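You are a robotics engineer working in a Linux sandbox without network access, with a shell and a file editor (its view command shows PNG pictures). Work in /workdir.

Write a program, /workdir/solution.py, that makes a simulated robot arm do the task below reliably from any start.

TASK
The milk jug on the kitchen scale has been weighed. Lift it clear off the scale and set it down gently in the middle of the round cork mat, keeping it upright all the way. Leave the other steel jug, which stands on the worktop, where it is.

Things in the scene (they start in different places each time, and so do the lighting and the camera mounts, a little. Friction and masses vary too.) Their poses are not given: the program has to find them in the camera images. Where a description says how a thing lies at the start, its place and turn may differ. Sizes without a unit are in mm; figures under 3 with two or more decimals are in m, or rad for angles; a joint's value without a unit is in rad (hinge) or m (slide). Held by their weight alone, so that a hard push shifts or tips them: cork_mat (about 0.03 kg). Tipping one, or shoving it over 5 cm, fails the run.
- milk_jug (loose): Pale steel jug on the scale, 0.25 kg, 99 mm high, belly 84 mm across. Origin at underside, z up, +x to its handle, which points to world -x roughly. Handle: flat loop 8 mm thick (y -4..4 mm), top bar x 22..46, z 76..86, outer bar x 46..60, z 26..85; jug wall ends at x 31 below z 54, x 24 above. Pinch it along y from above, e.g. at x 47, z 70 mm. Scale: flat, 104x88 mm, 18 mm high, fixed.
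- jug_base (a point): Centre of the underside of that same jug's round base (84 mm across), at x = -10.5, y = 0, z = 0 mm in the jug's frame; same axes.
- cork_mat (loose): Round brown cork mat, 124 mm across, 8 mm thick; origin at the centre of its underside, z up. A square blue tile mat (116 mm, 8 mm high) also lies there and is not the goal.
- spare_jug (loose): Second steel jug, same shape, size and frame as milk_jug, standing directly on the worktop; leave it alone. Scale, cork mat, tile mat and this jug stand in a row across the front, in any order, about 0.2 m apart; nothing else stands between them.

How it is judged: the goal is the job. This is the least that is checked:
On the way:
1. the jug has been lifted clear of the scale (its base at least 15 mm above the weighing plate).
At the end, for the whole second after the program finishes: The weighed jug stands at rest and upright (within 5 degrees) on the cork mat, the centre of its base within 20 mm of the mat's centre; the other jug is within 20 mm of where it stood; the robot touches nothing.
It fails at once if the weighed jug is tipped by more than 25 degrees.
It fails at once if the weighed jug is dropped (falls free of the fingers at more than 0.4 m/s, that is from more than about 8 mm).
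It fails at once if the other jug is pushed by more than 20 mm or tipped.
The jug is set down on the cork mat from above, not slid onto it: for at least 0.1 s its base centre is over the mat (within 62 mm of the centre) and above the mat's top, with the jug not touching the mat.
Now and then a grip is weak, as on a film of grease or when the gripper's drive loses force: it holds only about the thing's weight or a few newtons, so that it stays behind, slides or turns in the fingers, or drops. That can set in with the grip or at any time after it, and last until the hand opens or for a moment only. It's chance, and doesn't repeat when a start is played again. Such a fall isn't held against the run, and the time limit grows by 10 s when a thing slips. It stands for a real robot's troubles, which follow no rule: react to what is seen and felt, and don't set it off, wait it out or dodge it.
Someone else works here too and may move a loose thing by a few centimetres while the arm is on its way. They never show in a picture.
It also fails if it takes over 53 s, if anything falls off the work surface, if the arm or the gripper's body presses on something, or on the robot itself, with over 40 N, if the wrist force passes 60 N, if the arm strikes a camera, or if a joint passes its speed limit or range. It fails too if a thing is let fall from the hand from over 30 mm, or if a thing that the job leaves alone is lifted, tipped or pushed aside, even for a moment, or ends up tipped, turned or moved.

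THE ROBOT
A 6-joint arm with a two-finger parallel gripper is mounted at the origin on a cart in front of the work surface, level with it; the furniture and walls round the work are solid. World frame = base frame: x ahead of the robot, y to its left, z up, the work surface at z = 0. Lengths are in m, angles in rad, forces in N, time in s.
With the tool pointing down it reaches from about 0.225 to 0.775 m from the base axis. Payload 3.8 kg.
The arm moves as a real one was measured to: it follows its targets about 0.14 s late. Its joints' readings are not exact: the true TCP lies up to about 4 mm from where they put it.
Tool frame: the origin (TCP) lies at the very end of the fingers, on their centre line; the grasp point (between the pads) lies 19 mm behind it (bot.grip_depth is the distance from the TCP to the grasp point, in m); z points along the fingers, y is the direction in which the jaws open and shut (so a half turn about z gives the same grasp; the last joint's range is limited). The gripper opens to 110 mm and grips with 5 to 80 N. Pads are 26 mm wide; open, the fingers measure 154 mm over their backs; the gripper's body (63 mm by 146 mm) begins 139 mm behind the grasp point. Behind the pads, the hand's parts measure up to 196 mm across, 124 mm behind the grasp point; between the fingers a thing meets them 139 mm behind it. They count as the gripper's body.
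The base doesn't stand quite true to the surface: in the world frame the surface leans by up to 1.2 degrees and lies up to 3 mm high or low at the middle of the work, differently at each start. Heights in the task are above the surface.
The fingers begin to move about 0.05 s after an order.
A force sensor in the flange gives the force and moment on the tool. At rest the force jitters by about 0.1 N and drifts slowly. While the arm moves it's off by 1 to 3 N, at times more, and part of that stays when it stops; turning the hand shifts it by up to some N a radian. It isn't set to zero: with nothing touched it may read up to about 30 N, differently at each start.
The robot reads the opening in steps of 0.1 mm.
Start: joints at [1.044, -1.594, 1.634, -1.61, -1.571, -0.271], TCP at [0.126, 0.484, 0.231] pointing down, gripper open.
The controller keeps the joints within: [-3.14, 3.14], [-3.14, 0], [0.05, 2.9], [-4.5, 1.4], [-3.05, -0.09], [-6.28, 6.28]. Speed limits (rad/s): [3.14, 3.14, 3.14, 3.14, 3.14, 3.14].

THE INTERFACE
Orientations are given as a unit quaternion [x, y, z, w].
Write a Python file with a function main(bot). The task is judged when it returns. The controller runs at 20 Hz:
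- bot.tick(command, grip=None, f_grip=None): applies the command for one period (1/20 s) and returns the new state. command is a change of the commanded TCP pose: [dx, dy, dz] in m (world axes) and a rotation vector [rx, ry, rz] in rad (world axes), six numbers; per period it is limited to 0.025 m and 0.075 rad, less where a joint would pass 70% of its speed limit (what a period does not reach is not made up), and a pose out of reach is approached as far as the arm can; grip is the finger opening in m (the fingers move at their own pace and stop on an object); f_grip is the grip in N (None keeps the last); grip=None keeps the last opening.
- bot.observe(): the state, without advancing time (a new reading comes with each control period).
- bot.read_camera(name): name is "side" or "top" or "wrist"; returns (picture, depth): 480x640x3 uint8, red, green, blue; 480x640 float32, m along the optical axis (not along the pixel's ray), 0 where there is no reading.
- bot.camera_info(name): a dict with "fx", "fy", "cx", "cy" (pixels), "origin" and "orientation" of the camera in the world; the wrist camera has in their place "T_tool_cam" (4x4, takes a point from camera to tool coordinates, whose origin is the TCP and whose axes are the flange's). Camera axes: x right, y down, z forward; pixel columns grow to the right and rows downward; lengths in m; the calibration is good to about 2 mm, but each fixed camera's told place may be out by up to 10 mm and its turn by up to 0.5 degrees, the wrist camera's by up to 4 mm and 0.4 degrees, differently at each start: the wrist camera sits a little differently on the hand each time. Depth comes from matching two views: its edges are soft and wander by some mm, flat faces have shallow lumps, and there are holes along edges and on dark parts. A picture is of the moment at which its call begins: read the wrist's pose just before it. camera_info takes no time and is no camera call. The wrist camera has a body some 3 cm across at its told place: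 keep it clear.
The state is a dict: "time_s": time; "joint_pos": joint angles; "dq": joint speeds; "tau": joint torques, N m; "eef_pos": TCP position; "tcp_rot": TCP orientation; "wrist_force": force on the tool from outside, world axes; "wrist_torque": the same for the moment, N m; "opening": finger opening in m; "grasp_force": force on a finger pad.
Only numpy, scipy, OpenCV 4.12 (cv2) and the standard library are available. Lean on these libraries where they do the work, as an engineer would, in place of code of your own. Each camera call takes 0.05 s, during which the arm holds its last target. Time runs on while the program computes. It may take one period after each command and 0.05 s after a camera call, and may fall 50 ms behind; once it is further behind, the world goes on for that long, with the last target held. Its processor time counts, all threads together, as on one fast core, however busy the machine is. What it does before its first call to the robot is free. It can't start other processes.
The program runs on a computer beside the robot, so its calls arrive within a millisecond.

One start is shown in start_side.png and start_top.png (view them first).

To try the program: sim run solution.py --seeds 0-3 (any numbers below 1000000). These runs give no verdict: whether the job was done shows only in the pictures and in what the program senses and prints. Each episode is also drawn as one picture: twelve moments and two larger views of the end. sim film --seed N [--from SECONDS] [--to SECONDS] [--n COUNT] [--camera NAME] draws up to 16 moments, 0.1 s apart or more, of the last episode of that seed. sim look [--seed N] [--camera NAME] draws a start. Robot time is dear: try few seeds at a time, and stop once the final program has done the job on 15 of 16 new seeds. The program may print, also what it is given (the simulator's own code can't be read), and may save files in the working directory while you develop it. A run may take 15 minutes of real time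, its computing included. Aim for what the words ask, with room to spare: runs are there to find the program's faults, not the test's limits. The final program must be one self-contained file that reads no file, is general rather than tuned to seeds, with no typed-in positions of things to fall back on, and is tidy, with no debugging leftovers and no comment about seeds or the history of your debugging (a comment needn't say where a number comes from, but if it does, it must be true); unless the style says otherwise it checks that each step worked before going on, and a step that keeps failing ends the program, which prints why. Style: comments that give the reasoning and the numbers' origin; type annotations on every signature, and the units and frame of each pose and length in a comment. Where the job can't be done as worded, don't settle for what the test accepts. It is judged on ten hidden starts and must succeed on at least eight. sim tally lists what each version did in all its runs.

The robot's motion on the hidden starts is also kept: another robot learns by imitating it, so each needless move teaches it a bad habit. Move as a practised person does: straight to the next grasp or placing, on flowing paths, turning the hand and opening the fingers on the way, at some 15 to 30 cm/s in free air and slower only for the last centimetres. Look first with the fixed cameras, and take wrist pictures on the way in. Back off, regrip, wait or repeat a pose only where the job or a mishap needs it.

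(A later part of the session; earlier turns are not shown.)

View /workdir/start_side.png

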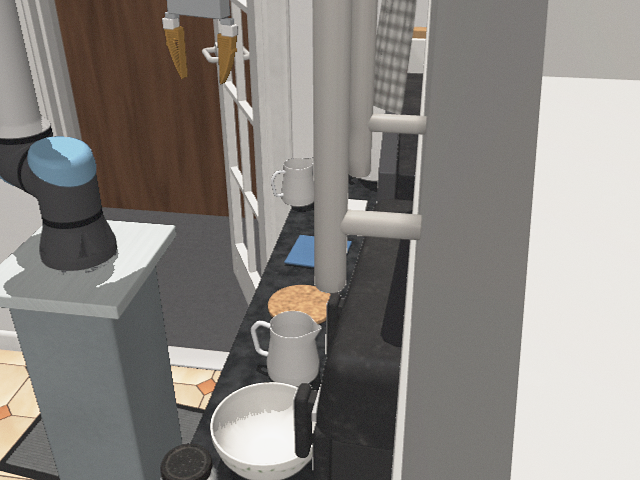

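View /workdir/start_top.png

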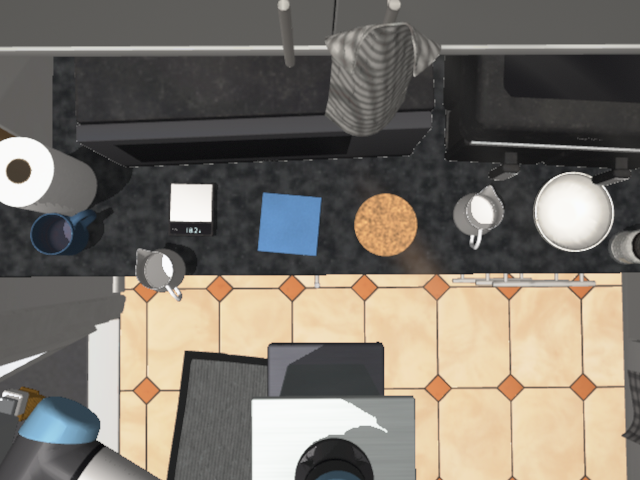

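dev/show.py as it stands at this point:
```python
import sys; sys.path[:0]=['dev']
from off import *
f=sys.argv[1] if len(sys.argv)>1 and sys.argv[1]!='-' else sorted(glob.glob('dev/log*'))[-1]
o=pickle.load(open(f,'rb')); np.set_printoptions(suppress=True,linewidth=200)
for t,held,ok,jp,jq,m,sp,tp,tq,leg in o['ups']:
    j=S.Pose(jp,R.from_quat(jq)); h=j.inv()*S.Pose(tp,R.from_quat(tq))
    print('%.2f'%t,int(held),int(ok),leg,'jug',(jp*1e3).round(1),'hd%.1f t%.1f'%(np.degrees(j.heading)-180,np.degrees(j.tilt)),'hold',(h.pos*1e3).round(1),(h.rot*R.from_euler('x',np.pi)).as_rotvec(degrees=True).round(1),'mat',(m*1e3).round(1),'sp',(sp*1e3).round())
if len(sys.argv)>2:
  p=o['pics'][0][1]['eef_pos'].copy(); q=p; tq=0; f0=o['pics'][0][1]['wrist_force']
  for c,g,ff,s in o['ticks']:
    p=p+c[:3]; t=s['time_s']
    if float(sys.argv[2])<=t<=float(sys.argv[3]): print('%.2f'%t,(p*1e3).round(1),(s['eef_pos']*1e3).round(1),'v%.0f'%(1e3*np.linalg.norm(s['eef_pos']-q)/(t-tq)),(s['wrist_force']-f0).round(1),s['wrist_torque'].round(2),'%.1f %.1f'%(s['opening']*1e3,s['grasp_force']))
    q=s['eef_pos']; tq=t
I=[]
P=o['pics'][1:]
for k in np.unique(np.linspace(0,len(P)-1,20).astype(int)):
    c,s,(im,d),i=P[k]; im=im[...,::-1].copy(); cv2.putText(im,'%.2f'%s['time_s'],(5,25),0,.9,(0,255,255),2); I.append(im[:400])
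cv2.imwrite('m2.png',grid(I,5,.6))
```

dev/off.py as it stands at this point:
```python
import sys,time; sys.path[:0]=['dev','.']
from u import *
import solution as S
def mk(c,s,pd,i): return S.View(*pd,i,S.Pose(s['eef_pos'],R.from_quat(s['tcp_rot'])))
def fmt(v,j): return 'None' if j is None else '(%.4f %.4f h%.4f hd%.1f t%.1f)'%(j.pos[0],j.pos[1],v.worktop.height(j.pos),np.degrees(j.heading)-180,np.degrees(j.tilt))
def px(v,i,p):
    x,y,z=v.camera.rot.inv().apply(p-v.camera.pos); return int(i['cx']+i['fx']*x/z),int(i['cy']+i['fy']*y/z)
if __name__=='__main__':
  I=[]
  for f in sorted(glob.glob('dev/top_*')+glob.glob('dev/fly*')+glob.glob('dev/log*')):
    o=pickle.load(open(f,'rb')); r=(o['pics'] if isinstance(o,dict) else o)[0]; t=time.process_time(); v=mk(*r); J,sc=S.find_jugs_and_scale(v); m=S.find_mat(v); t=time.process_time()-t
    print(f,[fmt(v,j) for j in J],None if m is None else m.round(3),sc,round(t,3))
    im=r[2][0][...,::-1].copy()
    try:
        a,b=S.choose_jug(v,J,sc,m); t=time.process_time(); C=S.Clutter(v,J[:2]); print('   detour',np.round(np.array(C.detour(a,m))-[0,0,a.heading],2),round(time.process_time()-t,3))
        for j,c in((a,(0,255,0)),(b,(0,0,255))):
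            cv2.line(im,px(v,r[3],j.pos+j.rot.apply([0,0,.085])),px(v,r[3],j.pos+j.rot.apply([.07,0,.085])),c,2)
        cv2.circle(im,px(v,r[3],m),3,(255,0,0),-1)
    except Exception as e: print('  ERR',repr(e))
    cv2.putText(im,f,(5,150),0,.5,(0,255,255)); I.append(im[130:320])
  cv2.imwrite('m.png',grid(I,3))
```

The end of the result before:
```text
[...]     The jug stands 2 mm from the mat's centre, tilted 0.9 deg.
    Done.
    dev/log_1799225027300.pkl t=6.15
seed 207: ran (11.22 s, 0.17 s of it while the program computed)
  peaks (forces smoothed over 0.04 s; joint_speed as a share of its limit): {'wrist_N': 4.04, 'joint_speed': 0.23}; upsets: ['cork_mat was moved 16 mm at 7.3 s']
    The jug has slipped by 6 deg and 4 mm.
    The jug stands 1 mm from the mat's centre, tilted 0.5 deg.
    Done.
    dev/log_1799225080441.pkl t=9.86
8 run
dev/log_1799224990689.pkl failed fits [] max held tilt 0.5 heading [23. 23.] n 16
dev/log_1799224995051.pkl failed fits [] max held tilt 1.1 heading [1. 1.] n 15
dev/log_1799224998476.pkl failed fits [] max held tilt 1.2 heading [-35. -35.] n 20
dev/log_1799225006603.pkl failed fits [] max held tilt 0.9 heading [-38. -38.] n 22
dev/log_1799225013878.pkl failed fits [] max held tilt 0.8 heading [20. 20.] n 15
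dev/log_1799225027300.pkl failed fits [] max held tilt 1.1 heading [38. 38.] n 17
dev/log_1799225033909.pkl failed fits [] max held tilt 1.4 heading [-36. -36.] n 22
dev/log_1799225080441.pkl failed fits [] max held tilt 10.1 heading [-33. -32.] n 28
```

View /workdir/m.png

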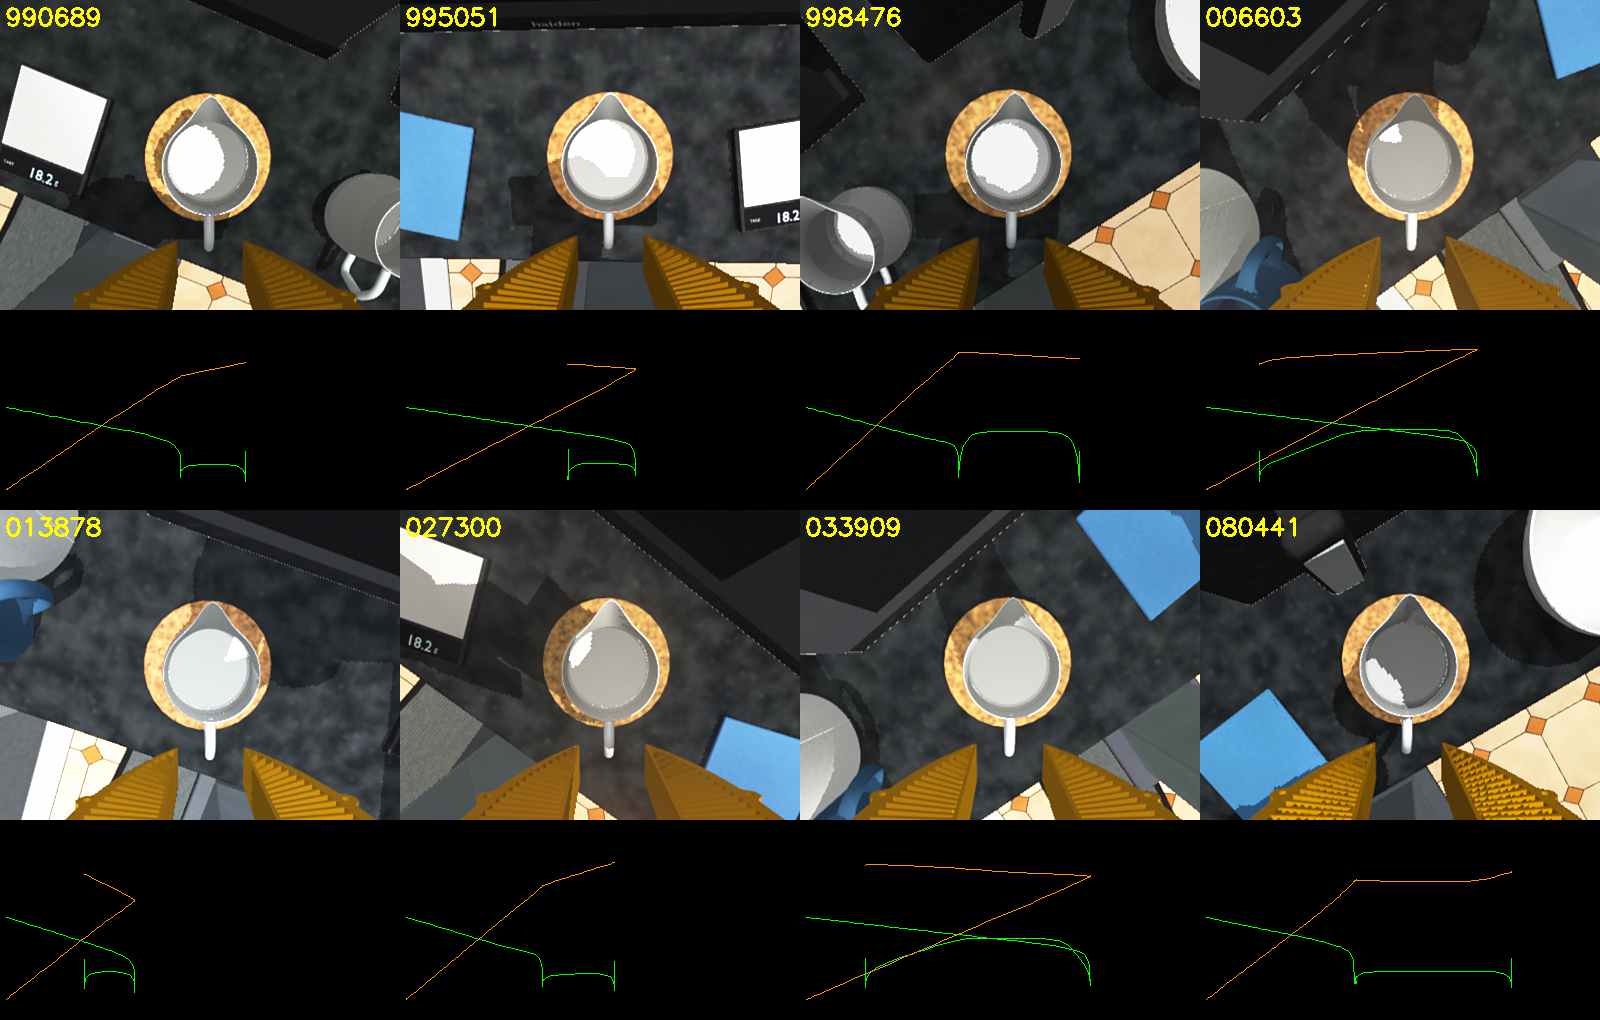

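```bash
cd /workdir; python3 dev/show.py dev/log_1799225080441.pkl 3.2 5.6 | cut -c1-150; python3 -c "
import sys; sys.path[:0]=['dev']
from off import *
I=[]
for f,ks in (('dev/log_1799225080441.pkl',(0,4,-1)),('dev/log_1799225013878.pkl',(0,))):
  o=pickle.load(open(f,'rb'))
  for k in ks:
    r=o['pics'][k]; v=mk(*r); I+=[r[2][0][...,::-1],np.dstack([v.grey*255,v.pale*255,v.brown*255]).astype(np.uint8)]
cv2.imwrite('m.png',grid(I,4,.75))"
```

View /workdir/m.png

```text
1.81 0 1 0 jug [470.3  84.4  21.7] hd-32.9 t1.5 hold [234.9 -49.4 155.8] [ 0.8  1.1 43.8] mat [ 473.8 -318.    19.2] sp [512. 302.   7.]
2.06 0 1 0 jug [471.8  84.5  21.1] hd-33.2 t1.3 hold [193.9 -33.7 150.4] [ 1.   0.8 34.2] mat [ 473.8 -318.    19.2] sp [536. 323.   3.]
2.31 0 1 0 jug [473.7  84.6  21.5] hd-32.4 t1.4 hold [148.1 -20.4 141.1] [ 1.2  0.7 21.6] mat [ 473.8 -318.    19.2] sp [534. 324.   3.]
2.56 0 1 1 jug [474.3  83.3  21.4] hd-33.1 t1.0 hold [106.3  -6.8 132.2] [ 0.4  0.3 10.9] mat [ 473.8 -318.    19.2] sp [534. 324.   3.]
2.81 0 1 2 jug [476.   82.5  21.3] hd-32.7 t0.5 hold [ 73.4   0.8 114.4] [ 0.3 -0.2  2.1] mat [ 473.8 -318.    19.2] sp [534. 324.   3.]
3.06 0 1 2 jug [476.7  81.4  21.3] hd-33.0 t0.5 hold [66.3  2.9 80.2] [ 0.  -0.3  0.3] mat [ 473.8 -318.    19.2] sp [534. 324.   3.]
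3.31 0 1 3 jug [476.8  81.9  21.2] hd-32.7 t0.8 hold [64.8  2.7 55.1] [ 0.4  0.  -0.3] mat [ 473.8 -318.    19.2] sp [534. 324.   3.]
3.76 1 1 3 jug [477.3  81.3  21.3] hd-32.0 t0.2 hold [63.1  2.  43.8] [ 0.4 -0.5 -0.7] mat [ 473.8 -318.    19.2] sp [534. 324.   3.]
4.11 1 1 3 jug [475.1  82.7  22.3] hd-33.1 t2.1 hold [62.1  3.3 43.5] [0.4 1.4 0.4] mat [ 473.8 -318.    19.2] sp [534. 324.   3.]
4.26 1 1 3 jug [469.3  85.8  25.2] hd-33.3 t7.0 hold [59.5  3.6 43.5] [0.  6.3 0.6] mat [ 473.8 -318.    19.2] sp [534. 324.   3.]
4.41 1 1 1 jug [465.8  84.2  29.6] hd-34.2 t10.1 hold [57.9  3.4 43.8] [-0.2  9.6  1.4] mat [ 473.8 -318.    19.2] sp [534. 324.   3.]
4.56 1 1 2 jug [467.7  84.7  25.7] hd-34.5 t8.0 hold [58.4  3.8 43.5] [-0.3  8.5  2. ] mat [ 473.8 -318.    19.2] sp [534. 324.   3.]
4.71 1 1 2 jug [470.   84.5  24.8] hd-33.3 t6.5 hold [57.9  3.5 43.7] [-0.1  9.5  1.3] mat [ 473.8 -318.    19.2] sp [534. 324.   3.]
5.21 0 1 0 jug [476.8  82.   21.5] hd-32.4 t1.0 hold [59.   3.9 44.4] [0.6 6.5 1.1] mat [ 473.8 -318.    19.2] sp [534. 324.   3.]
5.31 0 1 0 jug [477.1  81.5  21.4] hd-32.0 t0.7 hold [59.1  3.4 45.2] [0.3 6.2 0.6] mat [ 473.8 -318.    19.2] sp [534. 324.   3.]
5.56 0 1 1 jug [477.1  81.6  21.3] hd-32.3 t0.9 hold [60.4  3.6 44.6] [0.4 4.7 0.8] mat [ 473.8 -318.    19.2] sp [534. 324.   3.]
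6.01 1 1 1 jug [477.9  81.1  21.2] hd-32.6 t0.5 hold [63.3  3.4 43.4] [ 0.3 -0.1  0.4] mat [ 473.8 -318.    19.2] sp [534. 324.   3.]
6.36 1 1 3 jug [475.9  82.   22.6] hd-33.2 t2.0 hold [62.7  3.9 43.5] [0.3 1.2 0.9] mat [ 473.8 -318.    19.2] sp [534. 324.   3.]
6.51 1 1 3 jug [476.   81.6  30. ] hd-33.3 t1.9 hold [62.7  4.1 43.7] [0.3 1.1 1.1] mat [ 473.8 -318.    19.2] sp [534. 324.   3.]
6.66 1 1 3 jug [476.5  75.6  41.4] hd-32.2 t1.9 hold [62.6  3.6 43.6] [ 0.5  1.2 -0.1] mat [ 473.8 -318.    19.2] sp [534. 324.   3.]
6.81 1 1 3 jug [475.9  51.8  49.3] hd-33.4 t1.9 hold [62.5  4.1 43.5] [0.2 1.2 1.2] mat [ 473.8 -318.    19.2] sp [534. 324.   3.]
7.06 1 1 3 jug [476.3 -11.2  51.4] hd-32.4 t1.6 hold [62.8  3.7 43.8] [0.1 0.9 0.2] mat [ 473.8 -318.    19.2] sp [534. 324.   3.]
7.31 1 1 3 jug [476.  -77.6  51.2] hd-31.3 t1.7 hold [62.9  3.1 43.7] [ 0.5  0.9 -1. ] mat [ 482.7 -309.1   11.3] sp [534. 324.   3.]
7.56 1 1 3 jug [ 475.4 -145.3   50.9] hd-31.7 t1.7 hold [62.8  3.4 43.7] [ 0.3  1.  -0.5] mat [ 499.7 -309.3   11.4] sp [534. 324.   3.]
7.81 1 1 5 jug [ 477.5 -212.2   50.7] hd-31.6 t1.9 hold [62.7  3.3 43.5] [ 0.4  1.2 -0.6] mat [ 500.4 -310.    11.7] sp [534. 324.   3.]
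8.06 1 1 6 jug [ 489.1 -276.    48.5] hd-31.8 t1.5 hold [62.8  2.9 43.8] [ 0.1  0.8 -0.4] mat [ 501.  -310.1   12. ] sp [534. 324.   3.]
8.31 1 1 7 jug [ 497.7 -306.4   29.8] hd-32.6 t1.7 hold [62.6  3.2 43.7] [0.1 1.  0.3] mat [ 501.1 -310.5   12.1] sp [534. 324.   3.]
9.81 0 1 1 jug [ 500.5 -310.    11.9] hd-32.8 t0.5 hold [ 63.3   3.9 115.9] [ 0.1 -0.1  0.5] mat [ 501.7 -310.5   12.3] sp [534. 324.   3.]
3.21 [421.4 113.9  74.3] [420.7 114.5  85. ] v89 [-2.4 -0.1 -0. ] [-0.09  0.03 -0.09] 45.0 0.0
3.26 [421.7 113.7  71.6] [421.  114.3  80.8] v85 [-2.4 -1.  -0.3] [-0.11  0.04 -0.07] 45.0 0.0
3.31 [422.2 113.3  68.5] [421.2 114.1  77. ] v75 [-2.5 -0.4  0.2] [-0.08  0.05 -0.06] 45.0 0.0
3.41 [422.5 112.9  66.4] [421.7 113.6  71.2] v59 [-2.7 -0.3  0.1] [-0.1   0.05 -0.07] 45.0 0.0
3.46 [422.7 112.8  65.6] [422.1 113.3  69.4] v37 [-2.1 -0.7  0.5] [-0.1   0.04 -0.08] 45.0 0.0
3.51 [422.8 112.8  65.3] [422.3 113.1  67.9] v32 [-2.6 -0.7 -0.3] [-0.1   0.03 -0.07] 45.0 0.0
3.56 [422.8 112.7  65.1] [422.5 113.   66.7] v24 [-2.2 -1.1 -0.5] [-0.1   0.04 -0.07] 45.0 0.0
3.61 [422.8 112.8  65.1] [422.6 112.9  65.9] v15 [-2.2 -0.3 -0.4] [-0.1   0.03 -0.06] 35.8 0.0
3.66 [422.8 112.8  65.1] [422.7 112.8  65.5] v9 [-2.2 -0.6  0.1] [-0.1   0.04 -0.07] 19.1 0.0
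3.71 [422.8 112.8  65.1] [422.7 112.8  65.3] v5 [-2.1 -0.7 -0.6] [ 0.17 -0.14 -0.09] 6.7 1.6
3.76 [422.8 112.8  65.1] [422.8 112.8  65.2] v2 [-3.4 -0.   1.9] [ 0.06  0.35 -0.08] 4.4 40.0
3.86 [422.8 112.8  65.4] [422.8 112.9  65.2] v1 [-3.4  0.   2.4] [ 0.06  0.36 -0.08] 4.4 40.0
3.91 [422.8 112.8  66.1] [422.8 112.9  65.3] v1 [-2.  -0.5 -0.2] [-0.12 -0.09 -0.08] 3.8 25.7
3.96 [422.8 112.8  67.2] [422.7 112.8  65.4] v4 [-2.1 -0.5 -1.7] [-0.11 -0.04 -0.08] 2.5 40.2
4.01 [422.8 112.8  68.8] [422.7 112.9  65.9] v9 [-2.2 -0.5 -2.2] [-0.1   0.03 -0.07] 2.5 40.2
4.06 [422.8 112.8  71. ] [422.6 112.9  66.8] v17 [-2.3 -0.3 -2.6] [-0.07  0.09 -0.07] 2.5 40.3
4.11 [422.8 112.8  75.9] [422.5 112.9  68.1] v28 [-2.2 -0.1 -3.5] [-0.06  0.09 -0.06] 2.5 40.4
4.21 [422.8 111.6  82. ] [422.6 112.8  72.9] v47 [-1.5 -0.1 -2.8] [-0.03  0.03 -0.08] 2.5 40.0
4.26 [422.7 107.   88.1] [422.5 112.5  75.7] v57 [-2.9  0.7 -3.6] [ 0.12  0.09 -0.07] 2.6 40.0
4.36 [422.6 112.3  75.7] [422.7 109.4  83.3] v82 [-2.8 -1.4 -0.4] [-0.2   0.3  -0.07] 1.6 54.5
4.41 [423.  112.   75.9] [423.3 109.4  83. ] v13 [-1.6 -1.1 -0.8] [-0.3  -0.02 -0.1 ] 1.4 57.2
4.51 [423.7 111.4  75.9] [422.8 111.2  78. ] v53 [-3.2 -0.5 -0.3] [-0.07  0.21 -0.1 ] 1.3 58.1
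4.56 [424.4 110.7  75.1] [423.2 111.3  76.9] v22 [-3.1 -0.9  0.3] [-0.12  0.14 -0.11] 1.3 58.2
4.66 [425.  110.1  73.4] [423.8 111.   75.5] v16 [-3.8 -0.4 -1.3] [ 0.06  0.38 -0.11] 1.3 58.3
4.71 [425.4 109.7  71.3] [424.2 110.7  74.8] v18 [-2.5 -0.5 -1.9] [ 0.05  0.36 -0.11] 1.3 58.3
4.81 [425.5 109.6  69.1] [424.7 110.1  72.4] v25 [-3.7  0.7 -1.7] [ 0.16  0.5  -0.11] 1.3 58.3
4.86 [425.5 109.6  68. ] [425.  110.   71.2] v23 [-3.2  0.4 -1.7] [ 0.14  0.44 -0.11] 1.3 58.3
4.91 [425.5 109.6  67.3] [425.2 109.9  70. ] v25 [-3.4  0.1 -0.5] [ 0.11  0.39 -0.1 ] 1.3 58.3
4.96 [425.5 109.6  66.7] [425.3 109.8  68.9] v22 [-3.6 -0.3  0.3] [ 0.07  0.35 -0.12] 1.3 58.2
5.01 [425.5 109.6  66.2] [425.5 109.7  68.1] v17 [-3.6  0.1  1.4] [ 0.05  0.3  -0.12] 1.3 58.2
5.06 [425.5 109.6  65.8] [425.5 109.7  67.4] v14 [-3.9 -0.   2.2] [ 0.03  0.28 -0.11] 1.3 58.2
5.11 [425.5 109.7  67.4] [425.6 109.7  66.9] v11 [-3.5  0.1  2.8] [ 0.02  0.26 -0.1 ] 1.3 58.2
5.16 [425.5 109.7  67.4] [425.5 109.7  66.7] v4 [-2.8 -0.6 -0.4] [ 0.07  0.33 -0.11] 10.6 0.0
5.21 [425.5 109.7  67.4] [425.5 109.7  66.9] v4 [-2.4 -0.5 -0.2] [ 0.07  0.28 -0.1 ] 27.3 0.0
5.31 [425.4 109.8  67.3] [425.5 109.7  67.3] v4 [-2.9 -0.6  0. ] [ 0.08  0.3  -0.1 ] 42.8 0.0
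5.41 [425.  110.1  67. ] [425.5 109.8  67.3] v1 [-2.8 -0.4  0.2] [ 0.07  0.3  -0.1 ] 44.7 0.0
5.46 [424.6 110.5  66.7] [425.2 109.9  67.2] v6 [-3.  -0.2 -0.2] [ 0.08  0.32 -0.1 ] 44.9 0.0
5.51 [424.2 110.8  66.4] [425.  110.2  67. ] v8 [-3.4 -0.8  0.1] [ 0.06  0.31 -0.1 ] 45.0 0.0
5.56 [423.5 111.3  65.9] [424.7 110.4  66.8] v10 [-3.6 -0.8  0.1] [ 0.04  0.27 -0.11] 45.0 0.0
```

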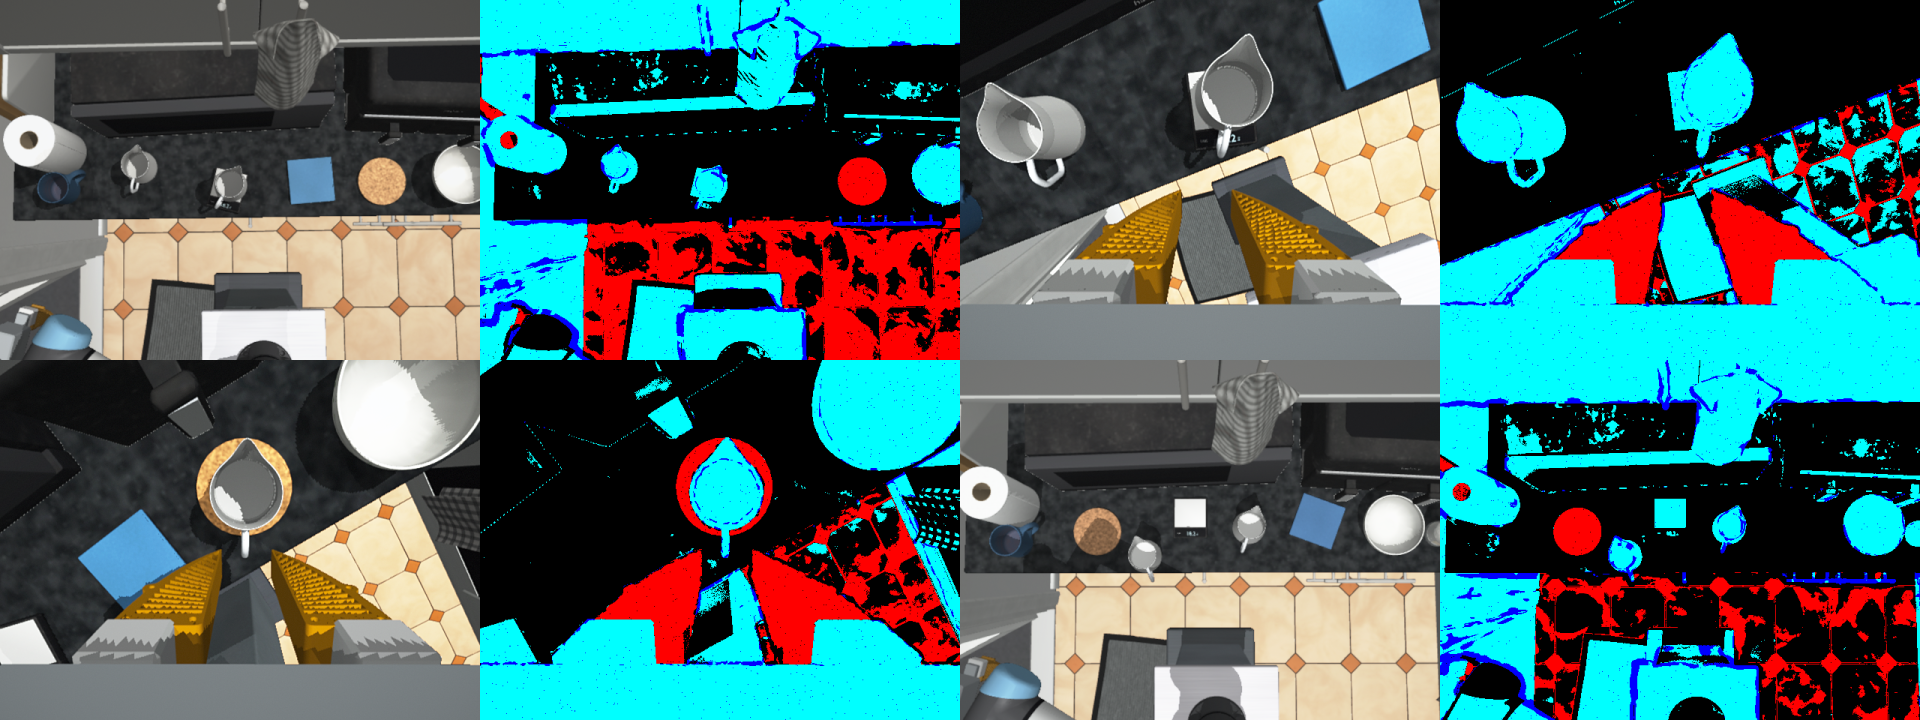

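```bash
cd /workdir; python3 -c "
import sys; sys.path[:0]=['dev']
from off import *
S.np.clip0=np.clip
L=[]
for f in sorted(glob.glob('dev/log*')+glob.glob('dev/old/log*')):
  o=pickle.load(open(f,'rb')); L.append(S.finger_offset(mk(*o['pics'][1]),o['pics'][1][1]['opening'])[:2]*1e3)
L=np.unique(np.round(L),axis=0); print(L.T,L.mean(0))"
for mode in weak drop; do cat dev/wrap.py > dev/wrap_$mode.py; cat >> dev/wrap_$mode.py <<E
class F(B):
    p0=None; on=False; done=False; n=0
    def tick(s,c,g=None,f=None):
        st=s.b.observe()
        if s.p0 is None and st['grasp_force']>20: s.p0=st['eef_pos']
        if s.p0 is not None and not s.done and np.linalg.norm((st['eef_pos']-s.p0)[:2])>.09: s.on=True
        if s.on and g>.02: s.on=False; s.done=True
        if s.on:
            s.n+=1
            if '$mode'=='weak': f=5
            elif s.n<4: g=.016
        return B.tick(s,c,g,f)
m0=main
def main(bot): m0(bot,F)
E
done
sim run dev/wrap_weak.py --seeds 201 | grep -v -e '^1 run' -e printed;  python3 dev/show.py | cut -c1-110 | tail -16; sim run dev/wrap_drop.py --seeds 200 | grep -v -e '^1 run' -e printed; python3 dev/show.py | cut -c1-110 | tail -n +10
```

View /workdir/m2.png

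```text
[[-4. -3. -2. -2. -1.  0. -0.  1.  2.  2.  3.]
 [ 3.  1. -3.  2.  2.  0.  1. -0.  1.  2.  1.]] [-0.36363636  0.90909091]
seed 201: ran (9.8 s, 0.1 s of it while the program computed)
  peaks (forces smoothed over 0.04 s; joint_speed as a share of its limit): {'wrist_N': 5.54, 'joint_speed': 0.66}
    The jug has slipped by 26 deg and 10 mm.
    The jug has slipped by 44 deg and 17 mm.
    The jug has slipped by 14 deg and 27 mm.
    The jug has slipped by 9 deg and 24 mm.
    The jug has slipped by 6 deg and 1 mm.
    The jug has slipped by 8 deg and 2 mm.
    The jug has slipped by 9 deg and 8 mm.
    The jug has slipped by 18 deg and 6 mm.
    The jug has slipped by 16 deg and 10 mm.
    Stopped: the camera does not show the worktop.
    dev/log_1799225165512.pkl t=8.50
seed 201 drawn, picture: /workdir/pics/film_37_201.png
4.40 1 1 2 jug [517.8  69.4  42.1] hd-35.1 t0.8 hold [59.   0.6 43.1] [-0.3  0.5 -0.3] mat [ 504.5 -227.6   -3
4.70 1 1 3 jug [518.2  52.  105.1] hd-35.5 t0.8 hold [59.1  1.2 43.2] [-0.2  0.3  0.2] mat [ 500.9 -228.9    0
4.95 1 1 3 jug [515.5   3.2 127.4] hd-35.9 t0.7 hold [59.1  1.3 43.2] [-0.2  0.3  0.5] mat [ 501.5 -229.7    0
5.20 1 1 3 jug [487.9 -36.9 106. ] hd-28.7 t25.7 hold [51.2  2.3 48.8] [ 1.7 25.6 -5.5] mat [ 502.5 -230.     
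5.45 1 1 3 jug [486.6 -91.8 105.6] hd-19.9 t28.1 hold [51.4  4.7 49. ] [  5.   28.1 -12.8] mat [ 503.6 -230.4 
5.70 1 1 3 jug [ 416.4 -139.1  104.6] hd-65.4 t62.6 hold [46.1 -4.9 63.3] [-14.1  67.6  10.1] mat [ 504.7 -230
5.95 1 1 3 jug [ 440.  -131.4  102.4] hd-65.3 t62.4 hold [41.4 21.6 67.9] [-5.7 79.3 13.9] mat [ 505.8 -230.8 
6.20 1 1 3 jug [ 425.2 -161.8   99.9] hd-48.6 t59.5 hold [45.7 -1.6 73. ] [-6.9 85.6  4. ] mat [ 507.1 -230.6 
6.45 1 1 3 jug [ 438.2 -161.7   99.2] hd-29.1 t54.2 hold [46.2 -0.4 73.2] [ 0.5 91.5 -0.4] mat [ 507.1 -230.6 
6.70 1 1 3 jug [ 445.1 -161.7  101.7] hd-20.3 t50.6 hold [45.3 -0.2 74.5] [ 5.5 98.9 -2.7] mat [ 507.1 -230.6 
6.95 1 1 3 jug [ 451.8 -168.6  110.2] hd-31.0 t49.6 hold [44.7  0.3 66.3] [  1.2 107.8   4.3] mat [ 507.1 -230
7.20 1 1 3 jug [ 440.7 -167.6  122.5] hd-31.2 t59.2 hold [40.6  0.3 62.1] [ -1.5 125.3  -1.1] mat [ 507.1 -230
7.45 1 1 3 jug [ 438.3 -168.8  136.6] hd-37.4 t69.2 hold [36.9  2.2 52.6] [ -5.  141.3  -4.4] mat [ 507.1 -230
7.70 1 0 3 jug [ 438.3 -168.8  136.6] hd-37.4 t69.2 hold [59.2 -1.1 73.8] [ -4.4 148.7  -5.1] mat [ 507.1 -230
7.95 1 0 3 jug [ 438.3 -168.8  136.6] hd-37.4 t69.2 hold [102.3  -7.5 109.6] [ -5.3 156.   -6.3] mat [ 507.1 -
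8.20 1 0 3 jug [ 438.3 -168.8  136.6] hd-37.4 t69.2 hold [146.8 -12.9 144.7] [ -6.9 162.9  -7.7] mat [ 507.1 -
seed 200: ran (11.62 s, 0.07 s of it while the program computed)
  peaks (forces smoothed over 0.04 s; joint_speed as a share of its limit): {'wrist_N': 7.54, 'joint_speed': 0.28}
    The jug has slid out of the fingers.
    The jug stands 20 mm from the mat's centre, tilted 1.6 deg.
    The jug stands 2 mm from the mat's centre, tilted 1.3 deg.
    Done.
    dev/log_1799225200333.pkl t=10.25
seed 200 drawn, picture: /workdir/pics/film_38_200.png
4.40 1 1 3 jug [489.1 -79.1  39.3] hd-0.1 t0.5 hold [60.3  2.2 43. ] [0.1 0.5 1. ] mat [501.2  80.5   8.8] sp 
4.55 1 1 3 jug [490.9 -57.   47.1] hd-1.8 t0.4 hold [60.2  3.4 42.9] [-0.1  0.7  2.7] mat [501.3  81.6   8.8] 
4.80 1 1 5 jug [495.5   7.2  49.1] hd0.6 t0.2 hold [60.3  1.7 43.2] [-0.1  0.8  0.4] mat [501.3  83.2   8.5] s
5.00 1 0 6 jug [495.5   7.2  49.1] hd0.6 t0.2 hold [ 56.2 -46.1  40.4] [-0.   0.9  0.4] mat [500.9  82.3   8.2
5.85 0 1 1 jug [500.   60.    7.9] hd-17.6 t1.6 hold [ 53.5  22.8 128.7] [ 0.7 -0.2 18.6] mat [500.7  80.2   8
5.95 0 1 0 jug [499.8  60.    7.9] hd-17.6 t1.5 hold [ 54.   22.5 132.4] [ 0.9  0.1 18.6] mat [500.5  80.1   8
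6.20 0 1 0 jug [499.7  60.1   8. ] hd-18.0 t1.3 hold [ 54.6  21.  132.6] [ 0.7  0.2 17. ] mat [500.8  80.3   8
6.45 0 1 1 jug [500.2  60.    7.8] hd-17.0 t1.3 hold [ 57.4   9.4 127.3] [0.6 0.2 7.5] mat [501.1  80.1   8.2]
6.70 0 1 2 jug [500.6  59.2   7.8] hd-17.5 t1.1 hold [ 60.    0.9 109.1] [0.2 0.2 0.8] mat [501.2  79.5   8.1]
6.95 0 1 2 jug [501.2  59.1   7.9] hd-17.5 t1.5 hold [60.8  0.3 75.3] [ 0.5 -0.2  0.1] mat [501.1  79.3   8.1]
7.20 0 1 3 jug [501.2  58.7   7.8] hd-17.5 t1.4 hold [61.   0.7 52.8] [ 0.3 -0.2  0.2] mat [501.2  79.    8.2]
7.60 1 1 3 jug [501.6  58.8   8.1] hd-18.0 t1.3 hold [60.6  2.  43.3] [ 0.  -0.2  0.5] mat [501.2  79.2   8.3]
7.95 1 1 1 jug [500.7  59.2  10.3] hd-15.8 t0.9 hold [60.4 -0.1 43.2] [ 0.2  0.3 -1.7] mat [501.2  79.3   8.4]
8.10 1 1 5 jug [500.8  58.9  18. ] hd-17.1 t1.0 hold [60.5  1.2 43.5] [-0.   0.1 -0.4] mat [501.2  79.6   8.4]
8.25 1 1 5 jug [500.8  61.2  31.3] hd-19.4 t0.8 hold [60.3  3.5 43.2] [0.1 0.3 1.9] mat [501.1  80.1   8.3] sp
8.40 1 1 6 jug [501.4  68.7  39.3] hd-17.3 t1.3 hold [60.5  1.1 43.6] [ 0.1 -0.1 -0.2] mat [501.1  80.1   8.2]
8.65 1 1 7 jug [500.3  79.4  22.2] hd-15.8 t0.8 hold [60.4 -0.2 43.1] [ 0.1  0.3 -1.7] mat [500.7  79.6   8.1]
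10.20 0 1 1 jug [500.5  81.6   7.9] hd-18.0 t1.3 hold [ 58.9   1.4 118.3] [0.6 0.4 0.5] mat [501.1  80.    8.1
```

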